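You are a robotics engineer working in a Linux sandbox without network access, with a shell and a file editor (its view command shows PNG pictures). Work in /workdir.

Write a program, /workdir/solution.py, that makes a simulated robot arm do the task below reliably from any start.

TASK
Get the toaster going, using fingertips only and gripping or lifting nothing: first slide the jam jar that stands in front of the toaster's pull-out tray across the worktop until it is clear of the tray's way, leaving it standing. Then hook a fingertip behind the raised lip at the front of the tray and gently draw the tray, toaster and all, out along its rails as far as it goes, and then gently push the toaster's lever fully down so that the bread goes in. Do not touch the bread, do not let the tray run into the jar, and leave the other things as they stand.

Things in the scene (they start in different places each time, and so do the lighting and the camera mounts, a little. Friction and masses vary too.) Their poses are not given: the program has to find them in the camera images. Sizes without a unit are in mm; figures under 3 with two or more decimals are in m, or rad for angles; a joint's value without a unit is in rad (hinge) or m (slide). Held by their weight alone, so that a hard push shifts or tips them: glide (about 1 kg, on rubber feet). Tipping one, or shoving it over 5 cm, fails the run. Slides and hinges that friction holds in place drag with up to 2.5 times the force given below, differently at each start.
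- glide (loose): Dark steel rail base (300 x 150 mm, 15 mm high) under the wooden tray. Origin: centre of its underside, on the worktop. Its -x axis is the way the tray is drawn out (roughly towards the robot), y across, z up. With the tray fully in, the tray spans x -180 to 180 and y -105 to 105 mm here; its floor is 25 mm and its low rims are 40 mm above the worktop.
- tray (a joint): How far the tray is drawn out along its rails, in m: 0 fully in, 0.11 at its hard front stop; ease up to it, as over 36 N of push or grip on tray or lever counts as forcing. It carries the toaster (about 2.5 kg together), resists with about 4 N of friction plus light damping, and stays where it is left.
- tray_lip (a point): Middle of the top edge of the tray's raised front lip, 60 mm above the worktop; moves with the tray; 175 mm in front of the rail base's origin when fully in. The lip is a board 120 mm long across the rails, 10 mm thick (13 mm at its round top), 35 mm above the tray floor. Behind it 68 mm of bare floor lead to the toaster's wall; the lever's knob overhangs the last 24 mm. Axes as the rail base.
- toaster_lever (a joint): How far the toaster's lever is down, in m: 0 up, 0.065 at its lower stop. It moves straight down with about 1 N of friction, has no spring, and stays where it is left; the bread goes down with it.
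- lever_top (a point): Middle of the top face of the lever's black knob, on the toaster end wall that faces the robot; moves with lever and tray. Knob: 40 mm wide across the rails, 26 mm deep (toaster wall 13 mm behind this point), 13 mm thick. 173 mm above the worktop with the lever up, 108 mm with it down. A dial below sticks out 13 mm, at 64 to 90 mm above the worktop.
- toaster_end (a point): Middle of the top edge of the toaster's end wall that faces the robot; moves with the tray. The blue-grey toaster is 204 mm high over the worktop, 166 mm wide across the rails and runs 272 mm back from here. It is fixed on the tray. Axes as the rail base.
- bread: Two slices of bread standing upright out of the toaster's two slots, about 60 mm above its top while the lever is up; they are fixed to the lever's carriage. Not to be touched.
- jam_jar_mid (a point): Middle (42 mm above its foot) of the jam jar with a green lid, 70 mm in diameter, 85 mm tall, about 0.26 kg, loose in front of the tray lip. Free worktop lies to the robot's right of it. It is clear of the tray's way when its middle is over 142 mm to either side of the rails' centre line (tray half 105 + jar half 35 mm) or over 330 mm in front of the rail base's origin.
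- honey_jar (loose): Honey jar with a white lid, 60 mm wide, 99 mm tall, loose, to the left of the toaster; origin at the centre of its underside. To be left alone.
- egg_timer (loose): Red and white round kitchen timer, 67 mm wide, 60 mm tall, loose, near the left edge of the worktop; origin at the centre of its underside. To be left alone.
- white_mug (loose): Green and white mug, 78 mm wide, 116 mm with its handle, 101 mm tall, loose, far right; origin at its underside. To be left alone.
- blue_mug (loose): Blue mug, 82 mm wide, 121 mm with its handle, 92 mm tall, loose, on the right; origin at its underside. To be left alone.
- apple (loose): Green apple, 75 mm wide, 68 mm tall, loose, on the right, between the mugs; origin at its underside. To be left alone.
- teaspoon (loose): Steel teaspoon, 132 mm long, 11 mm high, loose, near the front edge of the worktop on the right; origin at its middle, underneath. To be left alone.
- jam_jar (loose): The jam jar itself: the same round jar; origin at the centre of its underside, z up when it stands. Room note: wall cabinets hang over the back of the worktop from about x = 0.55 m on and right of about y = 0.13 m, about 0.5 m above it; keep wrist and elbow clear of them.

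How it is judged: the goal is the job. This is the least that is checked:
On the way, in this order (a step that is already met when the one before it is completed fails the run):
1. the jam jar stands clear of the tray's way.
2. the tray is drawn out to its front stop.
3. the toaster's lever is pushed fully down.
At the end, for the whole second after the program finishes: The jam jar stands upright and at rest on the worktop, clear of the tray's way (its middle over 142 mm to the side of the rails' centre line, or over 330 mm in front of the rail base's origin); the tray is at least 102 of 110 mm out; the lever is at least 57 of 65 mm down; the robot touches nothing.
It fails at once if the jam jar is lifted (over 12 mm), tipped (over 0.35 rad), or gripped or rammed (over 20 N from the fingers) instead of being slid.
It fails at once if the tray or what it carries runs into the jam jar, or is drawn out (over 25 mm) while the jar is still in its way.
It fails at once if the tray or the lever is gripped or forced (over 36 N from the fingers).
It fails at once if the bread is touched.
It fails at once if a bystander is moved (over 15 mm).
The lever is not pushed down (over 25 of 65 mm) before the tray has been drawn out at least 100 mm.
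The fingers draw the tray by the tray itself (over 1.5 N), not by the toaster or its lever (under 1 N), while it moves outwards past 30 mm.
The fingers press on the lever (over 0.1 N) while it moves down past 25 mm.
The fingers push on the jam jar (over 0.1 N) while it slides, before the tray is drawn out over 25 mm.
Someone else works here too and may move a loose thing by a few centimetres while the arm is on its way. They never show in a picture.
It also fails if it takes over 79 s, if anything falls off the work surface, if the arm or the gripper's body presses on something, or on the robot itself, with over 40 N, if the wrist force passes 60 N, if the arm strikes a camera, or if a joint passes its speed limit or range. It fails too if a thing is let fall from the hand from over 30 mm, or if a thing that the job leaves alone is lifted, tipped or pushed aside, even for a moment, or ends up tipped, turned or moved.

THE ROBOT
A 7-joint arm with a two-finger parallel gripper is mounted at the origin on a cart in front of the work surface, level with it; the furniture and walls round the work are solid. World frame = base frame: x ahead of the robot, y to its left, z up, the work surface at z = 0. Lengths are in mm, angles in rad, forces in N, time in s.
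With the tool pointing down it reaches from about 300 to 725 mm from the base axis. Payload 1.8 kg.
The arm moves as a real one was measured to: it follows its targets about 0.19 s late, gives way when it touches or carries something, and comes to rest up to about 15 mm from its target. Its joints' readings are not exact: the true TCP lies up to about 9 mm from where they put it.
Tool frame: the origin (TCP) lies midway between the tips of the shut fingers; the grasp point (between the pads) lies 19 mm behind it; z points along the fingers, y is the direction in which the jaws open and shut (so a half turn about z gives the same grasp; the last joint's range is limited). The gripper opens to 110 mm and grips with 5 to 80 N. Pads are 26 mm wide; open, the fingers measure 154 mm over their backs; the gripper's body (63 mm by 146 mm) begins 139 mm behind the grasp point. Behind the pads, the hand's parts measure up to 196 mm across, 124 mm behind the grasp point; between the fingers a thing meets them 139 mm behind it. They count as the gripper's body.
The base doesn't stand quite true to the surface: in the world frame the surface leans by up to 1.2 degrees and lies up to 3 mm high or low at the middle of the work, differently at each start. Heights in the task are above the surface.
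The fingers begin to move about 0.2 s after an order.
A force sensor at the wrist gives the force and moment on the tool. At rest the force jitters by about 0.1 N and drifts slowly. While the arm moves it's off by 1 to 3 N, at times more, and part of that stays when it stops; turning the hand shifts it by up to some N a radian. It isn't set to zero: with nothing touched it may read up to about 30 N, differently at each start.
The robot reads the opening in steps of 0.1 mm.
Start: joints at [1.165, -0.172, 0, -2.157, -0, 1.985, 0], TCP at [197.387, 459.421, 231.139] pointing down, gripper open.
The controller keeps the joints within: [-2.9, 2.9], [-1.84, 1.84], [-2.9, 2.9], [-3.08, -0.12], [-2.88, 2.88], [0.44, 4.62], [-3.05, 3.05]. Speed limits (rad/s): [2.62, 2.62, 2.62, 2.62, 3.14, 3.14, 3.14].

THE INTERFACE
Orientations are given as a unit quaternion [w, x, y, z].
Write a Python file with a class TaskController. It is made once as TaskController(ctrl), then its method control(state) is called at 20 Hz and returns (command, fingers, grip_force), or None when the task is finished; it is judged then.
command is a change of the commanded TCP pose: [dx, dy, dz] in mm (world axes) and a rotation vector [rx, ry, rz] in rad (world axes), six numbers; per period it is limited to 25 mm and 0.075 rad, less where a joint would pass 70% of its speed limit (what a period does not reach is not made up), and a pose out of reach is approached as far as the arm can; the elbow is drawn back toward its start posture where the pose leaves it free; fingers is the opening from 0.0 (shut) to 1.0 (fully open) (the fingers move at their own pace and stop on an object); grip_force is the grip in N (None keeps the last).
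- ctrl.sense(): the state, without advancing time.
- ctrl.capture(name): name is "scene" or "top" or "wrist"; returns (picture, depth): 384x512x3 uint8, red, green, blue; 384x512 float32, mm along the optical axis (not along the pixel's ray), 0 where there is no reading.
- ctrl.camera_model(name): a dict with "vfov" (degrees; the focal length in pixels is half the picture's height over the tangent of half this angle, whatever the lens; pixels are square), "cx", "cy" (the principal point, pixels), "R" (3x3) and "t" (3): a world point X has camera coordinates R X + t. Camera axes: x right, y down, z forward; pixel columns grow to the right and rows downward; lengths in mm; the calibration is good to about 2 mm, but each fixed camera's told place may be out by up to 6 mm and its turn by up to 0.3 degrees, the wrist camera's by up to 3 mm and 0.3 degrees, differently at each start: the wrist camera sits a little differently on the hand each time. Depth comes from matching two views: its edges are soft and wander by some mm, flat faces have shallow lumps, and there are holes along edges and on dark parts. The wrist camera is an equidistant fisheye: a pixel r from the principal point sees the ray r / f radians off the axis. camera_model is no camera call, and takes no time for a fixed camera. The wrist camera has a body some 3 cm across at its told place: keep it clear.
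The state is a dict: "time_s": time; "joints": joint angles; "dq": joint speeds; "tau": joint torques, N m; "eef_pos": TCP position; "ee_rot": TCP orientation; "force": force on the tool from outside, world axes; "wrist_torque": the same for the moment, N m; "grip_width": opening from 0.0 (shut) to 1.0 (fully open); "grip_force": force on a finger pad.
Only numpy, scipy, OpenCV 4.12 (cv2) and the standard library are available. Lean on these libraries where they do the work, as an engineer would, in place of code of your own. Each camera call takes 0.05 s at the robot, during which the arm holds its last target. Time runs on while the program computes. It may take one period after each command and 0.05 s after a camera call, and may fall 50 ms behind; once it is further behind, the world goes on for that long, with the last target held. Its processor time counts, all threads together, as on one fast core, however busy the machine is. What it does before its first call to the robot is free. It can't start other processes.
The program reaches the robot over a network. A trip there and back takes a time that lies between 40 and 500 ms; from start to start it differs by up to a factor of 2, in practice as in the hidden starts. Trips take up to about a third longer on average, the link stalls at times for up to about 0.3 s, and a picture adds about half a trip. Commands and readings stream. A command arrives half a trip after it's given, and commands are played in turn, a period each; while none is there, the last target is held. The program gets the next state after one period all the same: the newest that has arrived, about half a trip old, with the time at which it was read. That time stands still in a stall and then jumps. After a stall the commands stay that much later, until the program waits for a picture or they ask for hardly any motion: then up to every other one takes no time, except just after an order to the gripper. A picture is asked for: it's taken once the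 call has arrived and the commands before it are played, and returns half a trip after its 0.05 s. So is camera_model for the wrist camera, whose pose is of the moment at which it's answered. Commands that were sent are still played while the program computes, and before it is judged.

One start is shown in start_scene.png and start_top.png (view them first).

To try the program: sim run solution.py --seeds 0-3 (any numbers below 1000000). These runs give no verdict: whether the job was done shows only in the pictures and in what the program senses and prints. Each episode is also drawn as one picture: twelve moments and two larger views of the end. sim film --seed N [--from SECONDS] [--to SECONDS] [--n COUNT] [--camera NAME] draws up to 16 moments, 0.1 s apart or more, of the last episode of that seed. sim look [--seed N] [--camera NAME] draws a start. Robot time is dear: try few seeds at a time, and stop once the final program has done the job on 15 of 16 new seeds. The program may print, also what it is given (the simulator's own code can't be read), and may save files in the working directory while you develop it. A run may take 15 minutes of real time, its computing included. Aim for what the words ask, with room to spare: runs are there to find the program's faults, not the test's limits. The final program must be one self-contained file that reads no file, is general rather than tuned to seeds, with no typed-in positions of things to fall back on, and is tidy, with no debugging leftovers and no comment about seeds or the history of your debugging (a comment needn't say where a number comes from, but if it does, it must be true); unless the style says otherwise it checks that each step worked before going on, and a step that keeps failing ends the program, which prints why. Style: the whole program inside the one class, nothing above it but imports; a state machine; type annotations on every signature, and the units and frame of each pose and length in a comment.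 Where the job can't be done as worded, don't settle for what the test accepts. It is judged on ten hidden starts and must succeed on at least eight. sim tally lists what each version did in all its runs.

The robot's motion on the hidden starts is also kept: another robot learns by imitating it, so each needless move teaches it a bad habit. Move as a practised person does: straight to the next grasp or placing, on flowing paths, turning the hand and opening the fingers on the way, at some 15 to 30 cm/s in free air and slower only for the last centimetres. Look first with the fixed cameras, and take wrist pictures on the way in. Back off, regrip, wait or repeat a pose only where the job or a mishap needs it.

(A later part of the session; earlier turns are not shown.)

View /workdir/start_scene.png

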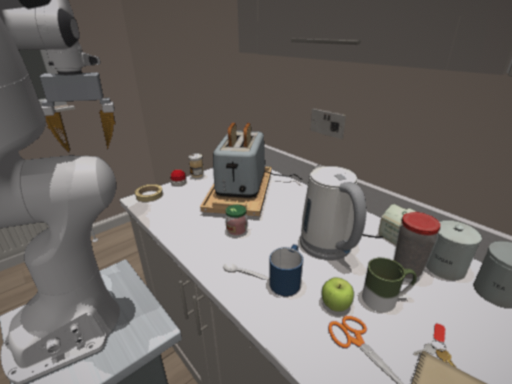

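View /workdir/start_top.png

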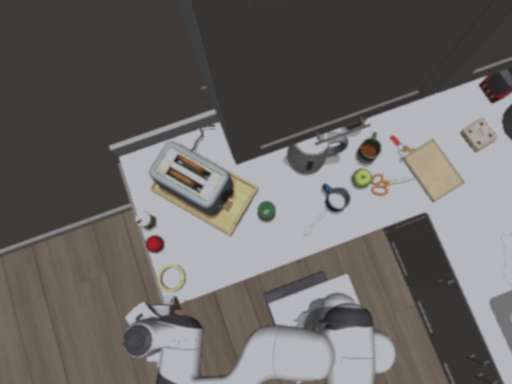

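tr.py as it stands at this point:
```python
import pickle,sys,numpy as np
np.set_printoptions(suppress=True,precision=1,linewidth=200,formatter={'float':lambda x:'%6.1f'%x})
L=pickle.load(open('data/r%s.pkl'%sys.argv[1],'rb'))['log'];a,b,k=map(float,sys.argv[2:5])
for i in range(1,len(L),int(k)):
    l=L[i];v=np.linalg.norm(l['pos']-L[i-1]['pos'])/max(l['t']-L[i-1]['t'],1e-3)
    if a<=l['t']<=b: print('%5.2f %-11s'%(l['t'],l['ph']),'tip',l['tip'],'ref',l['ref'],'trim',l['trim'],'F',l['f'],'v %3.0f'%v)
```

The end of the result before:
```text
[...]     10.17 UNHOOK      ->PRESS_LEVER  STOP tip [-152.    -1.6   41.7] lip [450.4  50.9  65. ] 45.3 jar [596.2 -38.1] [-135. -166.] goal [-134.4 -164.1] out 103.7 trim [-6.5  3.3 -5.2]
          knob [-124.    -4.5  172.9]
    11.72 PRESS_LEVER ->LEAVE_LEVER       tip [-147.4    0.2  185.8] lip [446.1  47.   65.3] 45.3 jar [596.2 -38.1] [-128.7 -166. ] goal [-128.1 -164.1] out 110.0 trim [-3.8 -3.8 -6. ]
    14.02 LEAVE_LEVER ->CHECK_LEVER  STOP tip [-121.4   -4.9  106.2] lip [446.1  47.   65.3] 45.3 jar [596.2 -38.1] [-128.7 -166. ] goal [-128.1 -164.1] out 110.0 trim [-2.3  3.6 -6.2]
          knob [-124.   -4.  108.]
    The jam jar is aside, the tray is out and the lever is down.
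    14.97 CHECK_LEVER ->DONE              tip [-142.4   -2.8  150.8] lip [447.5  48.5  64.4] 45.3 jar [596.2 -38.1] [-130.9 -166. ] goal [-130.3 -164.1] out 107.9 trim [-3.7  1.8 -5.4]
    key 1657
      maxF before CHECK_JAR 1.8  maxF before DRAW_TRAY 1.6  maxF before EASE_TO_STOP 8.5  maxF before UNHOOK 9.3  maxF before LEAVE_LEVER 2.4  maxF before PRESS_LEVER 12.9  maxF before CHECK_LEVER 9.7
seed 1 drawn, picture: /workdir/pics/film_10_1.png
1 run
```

```bash
cd /workdir; python3 tr.py 1657 2.5 16 2; sim film --seed 1 --from 1.5 --to 15 --n 16 --camera scene
```

```text
 2.58 CHECK_JAR   tip [-247.8   78.5   50.5] ref [-244.1   46.7   29.5] trim [  -0.1    2.6   -2.7] F [   0.1    0.0   -0.4] v 155
 2.85 CHECK_JAR   tip [-250.6   55.9   30.9] ref [-243.8   37.6   24.2] trim [   1.1    2.6   -2.1] F [  -0.5   -1.0   -0.4] v  75
 2.95 CHECK_JAR   tip [-249.2   52.6   28.2] ref [-243.2   29.3   20.2] trim [   2.2    2.6   -1.4] F [  -1.0    0.6   -0.3] v  41
 3.03 CHECK_JAR   tip [-246.0   49.1   27.2] ref [-242.7   22.2   18.0] trim [   2.7    2.6   -0.8] F [  -0.1    0.4    0.0] v  65
 3.15 CHECK_JAR   tip [-242.5   40.8   25.2] ref [-242.4   16.2   17.1] trim [   2.6    2.6   -0.6] F [  -0.1    0.3    0.3] v  84
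 3.24 CHECK_JAR   tip [-241.2   33.1   22.8] ref [-242.4   10.5   17.0] trim [   2.1    2.6   -0.7] F [  -0.2    0.3   -0.7] v  90
 3.34 CHECK_JAR   tip [-240.5   25.1   20.3] ref [-242.4    3.5   17.0] trim [   1.6    2.6   -0.9] F [  -0.6    0.2   -0.6] v  80
 3.44 CHECK_JAR   tip [-239.9   18.5   18.3] ref [-242.4   -5.1   17.0] trim [   1.1    2.6   -1.2] F [  -0.3   -0.3    0.3] v  65
 3.55 CHECK_JAR   tip [-239.5   12.2   17.0] ref [-242.4  -14.6   17.0] trim [   0.6    2.6   -1.2] F [   0.0    0.4   -0.5] v  59
 3.64 CHECK_JAR   tip [-239.2    7.1   16.4] ref [-242.4  -24.3   17.0] trim [  -0.1    2.6   -1.1] F [  -0.1    0.3   -0.8] v  59
 3.73 CHECK_JAR   tip [-239.5    0.5   16.2] ref [-242.4  -34.0   17.0] trim [  -0.7    2.6   -1.0] F [  -0.2    1.1   -0.4] v  76
 3.85 CHECK_JAR   tip [-240.4  -10.0   16.2] ref [-242.4  -43.6   17.0] trim [  -1.1    2.6   -0.8] F [  -0.1    1.0   -0.7] v  95
 3.93 CHECK_JAR   tip [-241.3  -18.2   16.3] ref [-242.4  -53.3   17.0] trim [  -1.4    2.6   -0.7] F [  -0.8    1.2   -1.1] v 102
 4.04 CHECK_JAR   tip [-242.2  -29.1   16.5] ref [-242.4  -62.9   17.0] trim [  -1.4    2.6   -0.6] F [  -0.1    1.0   -0.4] v 100
 4.15 CHECK_JAR   tip [-242.7  -39.8   16.8] ref [-242.4  -72.6   17.0] trim [  -1.4    2.6   -0.5] F [  -0.4    0.4   -0.1] v  98
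 4.25 CHECK_JAR   tip [-243.1  -49.3   17.1] ref [-242.4  -82.3   17.0] trim [  -1.3    2.6   -0.5] F [  -0.8    0.3   -0.6] v  94
 4.35 CHECK_JAR   tip [-243.2  -58.5   17.2] ref [-242.4  -91.9   17.0] trim [  -1.1    2.6   -0.6] F [  -0.4    0.7   -0.0] v  91
 4.44 CHECK_JAR   tip [-243.1  -66.9   17.4] ref [-242.4 -101.6   17.0] trim [  -1.0    2.6   -0.6] F [  -0.7    0.6   -0.0] v  92
 4.54 CHECK_JAR   tip [-243.0  -76.4   17.5] ref [-242.4 -111.2   17.0] trim [  -0.8    2.6   -0.7] F [  -0.2    0.6   -0.0] v  96
 4.63 CHECK_JAR   tip [-242.9  -85.4   17.7] ref [-242.4 -120.4   17.0] trim [  -0.7    2.6   -0.9] F [   0.2    0.2   -0.3] v  99
 4.75 CHECK_JAR   tip [-242.8  -97.0   17.8] ref [-242.4 -127.8   17.0] trim [  -0.6    2.6   -1.0] F [  -0.1    0.6    0.1] v 100
 4.85 CHECK_JAR   tip [-242.8 -106.9   17.9] ref [-242.4 -132.9   17.0] trim [  -0.5    2.6   -1.2] F [  -0.1    0.4   -0.1] v  99
 4.95 CHECK_JAR   tip [-242.9 -116.3   17.8] ref [-242.4 -135.7   17.0] trim [  -0.4    2.6   -1.4] F [  -1.0    0.4   -0.1] v  91
 5.05 CHECK_JAR   tip [-242.9 -124.1   17.7] ref [-242.4 -136.8   17.0] trim [  -0.3    2.6   -1.5] F [  -0.8    0.7    0.1] v  74
 5.15 CHECK_JAR   tip [-242.6 -129.8   17.3] ref [-242.4 -137.0   17.0] trim [  -0.3    2.6   -1.6] F [  -0.4    0.2    0.5] v  51
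 5.40 HOOK_LIP    tip [-239.0 -134.1   18.2] ref [-239.5 -135.6   19.9] trim [  -0.3    2.6   -1.4] F [  -0.1    0.1   -0.0] v  17
 5.51 HOOK_LIP    tip [-238.8 -134.1   17.7] ref [-239.5 -131.7   23.5] trim [  -0.5    2.6   -1.1] F [   0.2    0.1   -0.0] v   3
 5.60 HOOK_LIP    tip [-238.8 -134.0   17.7] ref [-239.4 -123.0   31.4] trim [  -0.6    2.6   -0.8] F [   0.0    0.1   -0.2] v   1
 5.69 HOOK_LIP    tip [-238.7 -133.8   17.6] ref [-238.8 -111.2   42.2] trim [  -0.8    2.6   -0.4] F [  -0.1   -0.4   -0.5] v   5
 5.81 HOOK_LIP    tip [-237.8 -130.7   18.6] ref [-236.1  -99.1   53.4] trim [  -1.1    2.1    0.0] F [  -0.2   -0.7   -1.4] v  42
 5.91 HOOK_LIP    tip [-235.9 -123.6   23.1] ref [-230.6  -87.7   64.1] trim [  -1.7    1.4    0.8] F [   0.2   -0.2   -1.7] v 100
 6.00 HOOK_LIP    tip [-232.4 -114.6   31.4] ref [-223.0  -76.6   74.6] trim [  -2.8    0.6    1.7] F [  -1.0   -0.8   -0.7] v 151
 6.11 HOOK_LIP    tip [-225.6 -103.3   45.6] ref [-215.1  -65.6   85.0] trim [  -5.0    0.4    2.5] F [   0.6   -0.0   -0.5] v 185
 6.20 HOOK_LIP    tip [-222.5  -95.2   58.6] ref [-207.0  -54.5   94.7] trim [  -7.2    1.0    3.0] F [   0.3    0.0   -0.2] v 166
 6.29 HOOK_LIP    tip [-220.6  -87.4   71.2] ref [-198.2  -42.8  101.6] trim [  -8.5    2.0    2.8] F [   0.1   -1.3   -0.5] v 163
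 6.40 HOOK_LIP    tip [-216.9  -76.5   84.9] ref [-188.3  -30.2  104.5] trim [  -9.1    3.2    2.0] F [   0.6   -0.8    0.2] v 166
 6.50 HOOK_LIP    tip [-212.7  -63.9   95.0] ref [-178.3  -18.3  104.6] trim [  -8.9    4.1    1.0] F [  -0.4   -1.7   -0.4] v 168
 6.60 HOOK_LIP    tip [-206.9  -49.9  102.3] ref [-169.5   -9.5  103.4] trim [  -8.3    4.2    0.1] F [  -0.5   -0.9   -0.6] v 169
 6.70 DRAW_TRAY   tip [-198.2  -30.8  104.5] ref [-162.4    0.5   99.7] trim [  -7.5    3.6   -0.5] F [  -1.3   -0.0    0.7] v 173
 6.95 DRAW_TRAY   tip [-177.3   -3.3  103.9] ref [-156.7    2.8   96.4] trim [  -6.6    2.7   -0.9] F [   0.9    0.9   -0.4] v  73
 7.06 DRAW_TRAY   tip [-173.7   -1.3  101.6] ref [-152.6    2.8   91.7] trim [  -5.9    2.0   -0.9] F [   0.6   -0.0   -0.9] v  40
 7.16 DRAW_TRAY   tip [-170.1    1.8   99.4] ref [-150.1    1.4   85.6] trim [  -5.2    1.2   -0.6] F [   0.6    0.8   -0.9] v  57
 7.27 DRAW_TRAY   tip [-164.5    3.8   96.9] ref [-148.3    0.3   78.7] trim [  -4.7    0.5   -0.1] F [   0.1   -0.2   -0.7] v  62
 7.37 DRAW_TRAY   tip [-159.2    3.2   93.4] ref [-146.6    0.0   71.6] trim [  -4.2    0.3    0.5] F [   0.2   -0.2   -0.0] v  64
 7.45 DRAW_TRAY   tip [-156.4    2.7   88.8] ref [-144.9    0.0   64.3] trim [  -3.4    0.3    0.9] F [   0.8   -0.5   -0.2] v  67
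 7.56 DRAW_TRAY   tip [-153.7    1.7   81.6] ref [-143.2    0.0   57.1] trim [  -2.6    0.1    1.2] F [   0.4   -0.4   -0.8] v  74
 7.66 EASE_TO_STOP tip [-152.0   -0.1   74.4] ref [-141.6    0.0   49.9] trim [  -2.1    0.1    1.5] F [  -0.5   -0.1    0.1] v  77
 7.75 EASE_TO_STOP tip [-150.4   -1.0   67.7] ref [-140.9    0.0   43.8] trim [  -2.1    0.3    1.7] F [  -0.5   -0.5    0.4] v  75
 7.87 EASE_TO_STOP tip [-147.7   -1.1   59.4] ref [-142.3    0.0   40.2] trim [  -2.1    0.5    1.9] F [   0.0    0.2   -0.3] v  75
 7.96 EASE_TO_STOP tip [-145.5   -0.6   53.1] ref [-145.8    0.0   39.1] trim [  -2.1    0.6    2.0] F [   0.7   -0.1   -0.1] v  72
 8.07 EASE_TO_STOP tip [-144.2    0.1   46.1] ref [-150.4    0.0   39.0] trim [  -2.1    0.7    2.1] F [   0.6    1.0   -0.6] v  63
 8.16 EASE_TO_STOP tip [-144.2    0.4   41.9] ref [-155.6    0.0   39.0] trim [  -2.1    0.6    1.8] F [   1.1   -0.1   -0.8] v  40
 8.27 EASE_TO_STOP tip [-146.7    0.1   39.5] ref [-161.9    0.0   39.0] trim [  -2.1    0.5    1.6] F [   0.2    0.5   -0.5] v  33
 8.37 EASE_TO_STOP tip [-149.5   -1.1   38.3] ref [-169.2    0.0   39.0] trim [  -2.1    0.7    1.7] F [   3.2    1.6    0.3] v  27
 8.47 EASE_TO_STOP tip [-149.6   -1.3   39.0] ref [-176.7    0.0   39.0] trim [  -2.1    0.9    1.8] F [   5.2    0.7   -1.5] v   8
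 8.56 EASE_TO_STOP tip [-149.9   -1.5   39.9] ref [-184.3    0.0   39.0] trim [  -2.1    1.2    1.7] F [   7.1    0.8   -1.9] v  12
 8.66 EASE_TO_STOP tip [-152.0   -1.7   40.8] ref [-191.8    0.0   39.0] trim [  -2.1    1.6    1.3] F [   7.7    1.0   -1.9] v  29
 8.76 EASE_TO_STOP tip [-156.6   -1.9   41.4] ref [-199.4    0.0   39.0] trim [  -2.1    1.9    0.9] F [   8.3    0.7   -1.6] v  53
 8.86 EASE_TO_STOP tip [-163.2   -1.9   41.6] ref [-206.9    0.0   39.0] trim [  -2.1    2.3    0.4] F [   7.5    0.6   -1.4] v  70
 8.96 EASE_TO_STOP tip [-170.8   -1.9   41.5] ref [-214.5    0.0   39.0] trim [  -2.1    2.7   -0.1] F [   7.4    1.1   -1.4] v  78
 9.07 EASE_TO_STOP tip [-179.2   -1.9   41.4] ref [-222.0    0.0   39.0] trim [  -2.1    3.1   -0.6] F [   7.5    0.4   -1.2] v  78
 9.16 EASE_TO_STOP tip [-186.2   -1.8   41.4] ref [-229.6    0.0   39.0] trim [  -2.1    3.4   -1.1] F [   7.4    0.2   -0.8] v  76
 9.27 EASE_TO_STOP tip [-194.3   -1.8   41.4] ref [-237.1    0.0   39.0] trim [  -2.1    3.8   -1.6] F [   7.7    0.2   -1.1] v  74
 9.36 UNHOOK      tip [-201.1   -1.8   41.3] ref [-244.7    0.0   39.0] trim [  -2.1    4.2   -2.0] F [   7.1   -0.2   -0.7] v  74
 9.47 UNHOOK      tip [-209.2   -1.9   41.3] ref [-252.2    0.0   39.0] trim [  -2.1    4.5   -2.5] F [   7.7    0.1   -0.6] v  75
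 9.55 UNHOOK      tip [-215.4   -1.8   41.2] ref [-259.8    0.0   39.0] trim [  -2.1    4.9   -2.9] F [   8.0   -0.0   -0.1] v  76
 9.66 UNHOOK      tip [-223.7   -1.8   41.2] ref [-266.8    0.0   39.0] trim [  -2.1    5.3   -3.4] F [   7.2   -0.4   -0.1] v  76
 9.77 UNHOOK      tip [-231.9   -1.9   41.1] ref [-272.4    0.0   39.0] trim [  -2.1    5.6   -3.8] F [   7.5   -0.4    0.5] v  76
 9.85 UNHOOK      tip [-238.3   -1.9   41.1] ref [-276.1    0.0   39.0] trim [  -2.1    6.0   -4.2] F [   7.2   -0.4    0.5] v  76
 9.97 UNHOOK      tip [-246.8   -1.9   41.0] ref [-278.8    0.0   39.0] trim [  -2.1    6.4   -4.6] F [   6.9   -0.5   -0.2] v  71
10.07 UNHOOK      tip [-253.2   -1.9   41.0] ref [-281.3    0.0   39.0] trim [  -2.1    6.8   -5.0] F [   7.0   -1.1    0.3] v  61
10.17 PRESS_LEVER tip [-152.0   -1.6   41.7] ref [-178.8    0.0   39.0] trim [  -2.2    7.1   -5.5] F [  12.1   -0.4   -1.9] v  15
10.27 PRESS_LEVER tip [-152.4   -1.5   42.3] ref [-177.1    0.0   39.2] trim [  -3.3    7.4   -6.1] F [  12.7   -0.8   -2.3] v   6
10.36 PRESS_LEVER tip [-152.9   -1.4   42.4] ref [-171.7    0.0   39.7] trim [  -5.6    7.7   -6.8] F [  12.4   -0.7   -1.9] v   6
10.47 PRESS_LEVER tip [-153.2   -1.3   42.4] ref [-162.6    0.0   40.6] trim [  -7.9    7.9   -7.2] F [  12.4   -0.8   -1.8] v   1
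10.56 PRESS_LEVER tip [-153.1   -1.3   42.4] ref [-153.7    0.0   44.0] trim [  -8.5    8.1   -7.1] F [  12.0   -0.9   -1.8] v   1
10.67 PRESS_LEVER tip [-152.8   -1.2   42.4] ref [-149.2    0.0   52.7] trim [  -8.6    8.4   -6.8] F [   7.9   -1.7   -1.0] v   3
10.77 PRESS_LEVER tip [-152.4   -1.2   42.2] ref [-149.0    0.0   66.8] trim [  -8.9    8.6   -6.5] F [   2.5   -1.6    1.1] v   4
10.87 PRESS_LEVER tip [-152.4    0.7   42.3] ref [-150.3    0.0   83.4] trim [  -9.2    8.6   -6.2] F [   1.0   -0.4   -0.3] v  26
10.97 PRESS_LEVER tip [-152.9    4.4   44.2] ref [-151.5    0.0  100.3] trim [  -9.3    7.9   -6.0] F [   0.4    0.3   -0.8] v  49
11.06 PRESS_LEVER tip [-153.5    7.0   50.8] ref [-152.5    0.0  117.1] trim [  -8.9    6.6   -6.2] F [  -0.2    0.8   -1.3] v  93
11.17 PRESS_LEVER tip [-153.8    7.7   65.9] ref [-153.4    0.0  133.9] trim [  -7.9    5.1   -6.3] F [   0.2   -0.0   -1.2] v 154
11.26 PRESS_LEVER tip [-154.0    7.0   82.7] ref [-154.4    0.0  150.7] trim [  -7.1    3.6   -6.2] F [   0.8   -0.1   -0.3] v 190
11.36 PRESS_LEVER tip [-154.5    5.8  102.6] ref [-154.7    0.0  166.7] trim [  -6.5    2.4   -6.2] F [   0.8   -0.1   -0.2] v 200
11.46 PRESS_LEVER tip [-155.1    4.7  122.0] ref [-153.4    0.0  180.4] trim [  -6.0    1.4   -6.1] F [   0.3   -0.3   -0.2] v 192
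11.57 PRESS_LEVER tip [-155.8    3.7  141.6] ref [-150.2    0.0  191.4] trim [  -5.6    0.6   -6.1] F [  -0.1   -0.1   -0.5] v 178
11.65 PRESS_LEVER tip [-156.1    2.9  155.6] ref [-145.3    0.0  199.1] trim [  -5.3    0.0   -6.1] F [  -0.4   -0.3    0.0] v 166
11.91 LEAVE_LEVER tip [-146.2    0.1  189.1] ref [-134.8   -1.2  203.0] trim [  -5.2   -0.2   -6.1] F [   0.7    0.6    1.4] v 124
12.03 LEAVE_LEVER tip [-142.5   -0.5  196.1] ref [-129.3   -1.6  203.0] trim [  -5.3   -0.3   -6.1] F [   0.7   -0.1    0.7] v  49
12.12 LEAVE_LEVER tip [-141.4   -0.8  197.4] ref [-125.6   -2.5  200.1] trim [  -5.3   -0.4   -6.1] F [   0.2    0.3   -0.1] v  14
12.22 LEAVE_LEVER tip [-138.6   -1.3  198.0] ref [-123.6   -3.5  195.5] trim [  -5.6   -0.4   -6.1] F [   0.2    0.7    0.7] v  33
12.32 LEAVE_LEVER tip [-134.0   -2.5  197.7] ref [-122.4   -4.2  190.2] trim [  -6.0   -0.2   -6.1] F [   0.7   -0.1    0.3] v  51
12.43 LEAVE_LEVER tip [-130.5   -3.4  195.1] ref [-122.0   -4.4  184.5] trim [  -5.2   -0.0   -6.1] F [   0.7    0.3    0.9] v  43
12.53 LEAVE_LEVER tip [-129.1   -3.9  190.3] ref [-122.0   -4.5  178.4] trim [  -3.9   -0.1   -6.1] F [   0.4    0.5    0.4] v  55
12.62 LEAVE_LEVER tip [-128.1   -4.8  185.3] ref [-122.0   -4.5  172.4] trim [  -2.7   -0.0   -6.1] F [   0.7    0.1    0.6] v  57
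12.72 LEAVE_LEVER tip [-126.7   -6.2  179.7] ref [-122.0   -4.5  166.4] trim [  -1.7    0.3   -6.1] F [  -0.0    0.2    0.7] v  60
12.82 LEAVE_LEVER tip [-125.6   -7.2  173.2] ref [-122.0   -4.5  160.3] trim [  -0.9    0.8   -6.1] F [   0.5    0.3    0.4] v  62
12.92 LEAVE_LEVER tip [-125.0   -7.2  167.9] ref [-122.0   -4.5  154.3] trim [  -0.3    1.3   -6.1] F [  -0.3    0.3    2.0] v  56
13.03 LEAVE_LEVER tip [-124.6   -7.0  162.2] ref [-122.0   -4.5  148.2] trim [   0.2    1.8   -6.1] F [  -1.0    0.6    2.0] v  53
13.12 LEAVE_LEVER tip [-124.3   -6.8  156.7] ref [-122.0   -4.5  142.2] trim [   0.7    2.3   -6.1] F [  -0.4    0.3    2.1] v  55
13.22 LEAVE_LEVER tip [-123.7   -6.5  151.0] ref [-122.0   -4.5  136.2] trim [   1.1    2.7   -6.1] F [  -0.6   -0.2    1.8] v  58
13.32 LEAVE_LEVER tip [-123.2   -6.3  145.0] ref [-122.0   -4.5  130.1] trim [   1.3    3.1   -6.1] F [  -0.3    0.0    1.5] v  60
13.43 LEAVE_LEVER tip [-122.7   -6.0  139.0] ref [-122.0   -4.5  124.1] trim [   1.5    3.4   -6.1] F [  -0.7   -0.3    1.3] v  61
13.53 LEAVE_LEVER tip [-122.2   -5.7  132.9] ref [-122.0   -4.5  118.2] trim [   1.5    3.7   -6.1] F [  -0.7   -0.1    1.2] v  61
13.62 LEAVE_LEVER tip [-121.9   -5.4  127.3] ref [-122.3   -4.5  113.1] trim [   1.5    3.9   -6.1] F [  -1.0   -0.1    1.5] v  61
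13.72 LEAVE_LEVER tip [-121.7   -5.2  121.3] ref [-122.9   -4.5  109.4] trim [   1.5    4.0   -6.1] F [  -1.1    0.0    1.3] v  60
13.81 LEAVE_LEVER tip [-121.6   -5.0  115.9] ref [-123.7   -4.5  106.7] trim [   1.4    4.2   -6.1] F [  -0.6   -0.6    1.3] v  59
13.92 LEAVE_LEVER tip [-121.6   -4.8  110.1] ref [-124.7   -4.5  104.4] trim [   1.2    4.2   -6.1] F [  -0.3    0.1    1.5] v  51
14.02 CHECK_LEVER tip [-121.4   -4.9  106.2] ref [-125.1   -4.5  103.3] trim [   0.8    4.3   -6.0] F [  -2.0    0.8    8.2] v  31
14.12 CHECK_LEVER tip [-121.3   -5.1  106.3] ref [-125.2   -4.5  104.9] trim [   0.4    4.4   -5.9] F [  -2.2    1.9    8.1] v   3
14.22 CHECK_LEVER tip [-121.4   -5.0  106.2] ref [-125.6   -4.7  110.1] trim [  -0.1    4.5   -5.7] F [  -1.9    1.7    8.6] v   0
14.32 CHECK_LEVER tip [-121.4   -5.0  106.3] ref [-127.4   -4.8  118.6] trim [  -0.5    4.6   -5.6] F [  -1.8    2.0    8.2] v   1
14.42 CHECK_LEVER tip [-121.4   -5.1  106.8] ref [-131.2   -4.9  128.2] trim [  -1.0    4.8   -5.4] F [  -1.4    1.7    4.4] v   6
14.52 CHECK_LEVER tip [-121.9   -5.0  107.8] ref [-136.1   -4.9  137.6] trim [  -1.4    4.9   -5.7] F [   0.7    0.6    0.2] v  13
14.62 CHECK_LEVER tip [-123.9   -4.5  109.9] ref [-141.0   -4.9  146.4] trim [  -1.9    4.9   -5.7] F [   1.0    0.5   -0.7] v  37
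14.72 CHECK_LEVER tip [-127.3   -3.6  115.1] ref [-144.5   -4.9  152.8] trim [  -1.8    4.7   -5.7] F [   0.5    0.2   -0.5] v  74
14.81 CHECK_LEVER tip [-131.1   -3.1  122.8] ref [-146.1   -4.9  155.7] trim [  -1.5    4.4   -5.6] F [   0.7    0.1   -0.7] v  99
14.93 CHECK_LEVER tip [-135.8   -2.6  134.5] ref [-146.4   -4.9  156.2] trim [  -1.2    3.9   -5.4] F [   0.1    0.1    0.1] v 110
picture: /workdir/pics/part_0_1.png
```

View /workdir/pics/part_0_1.png

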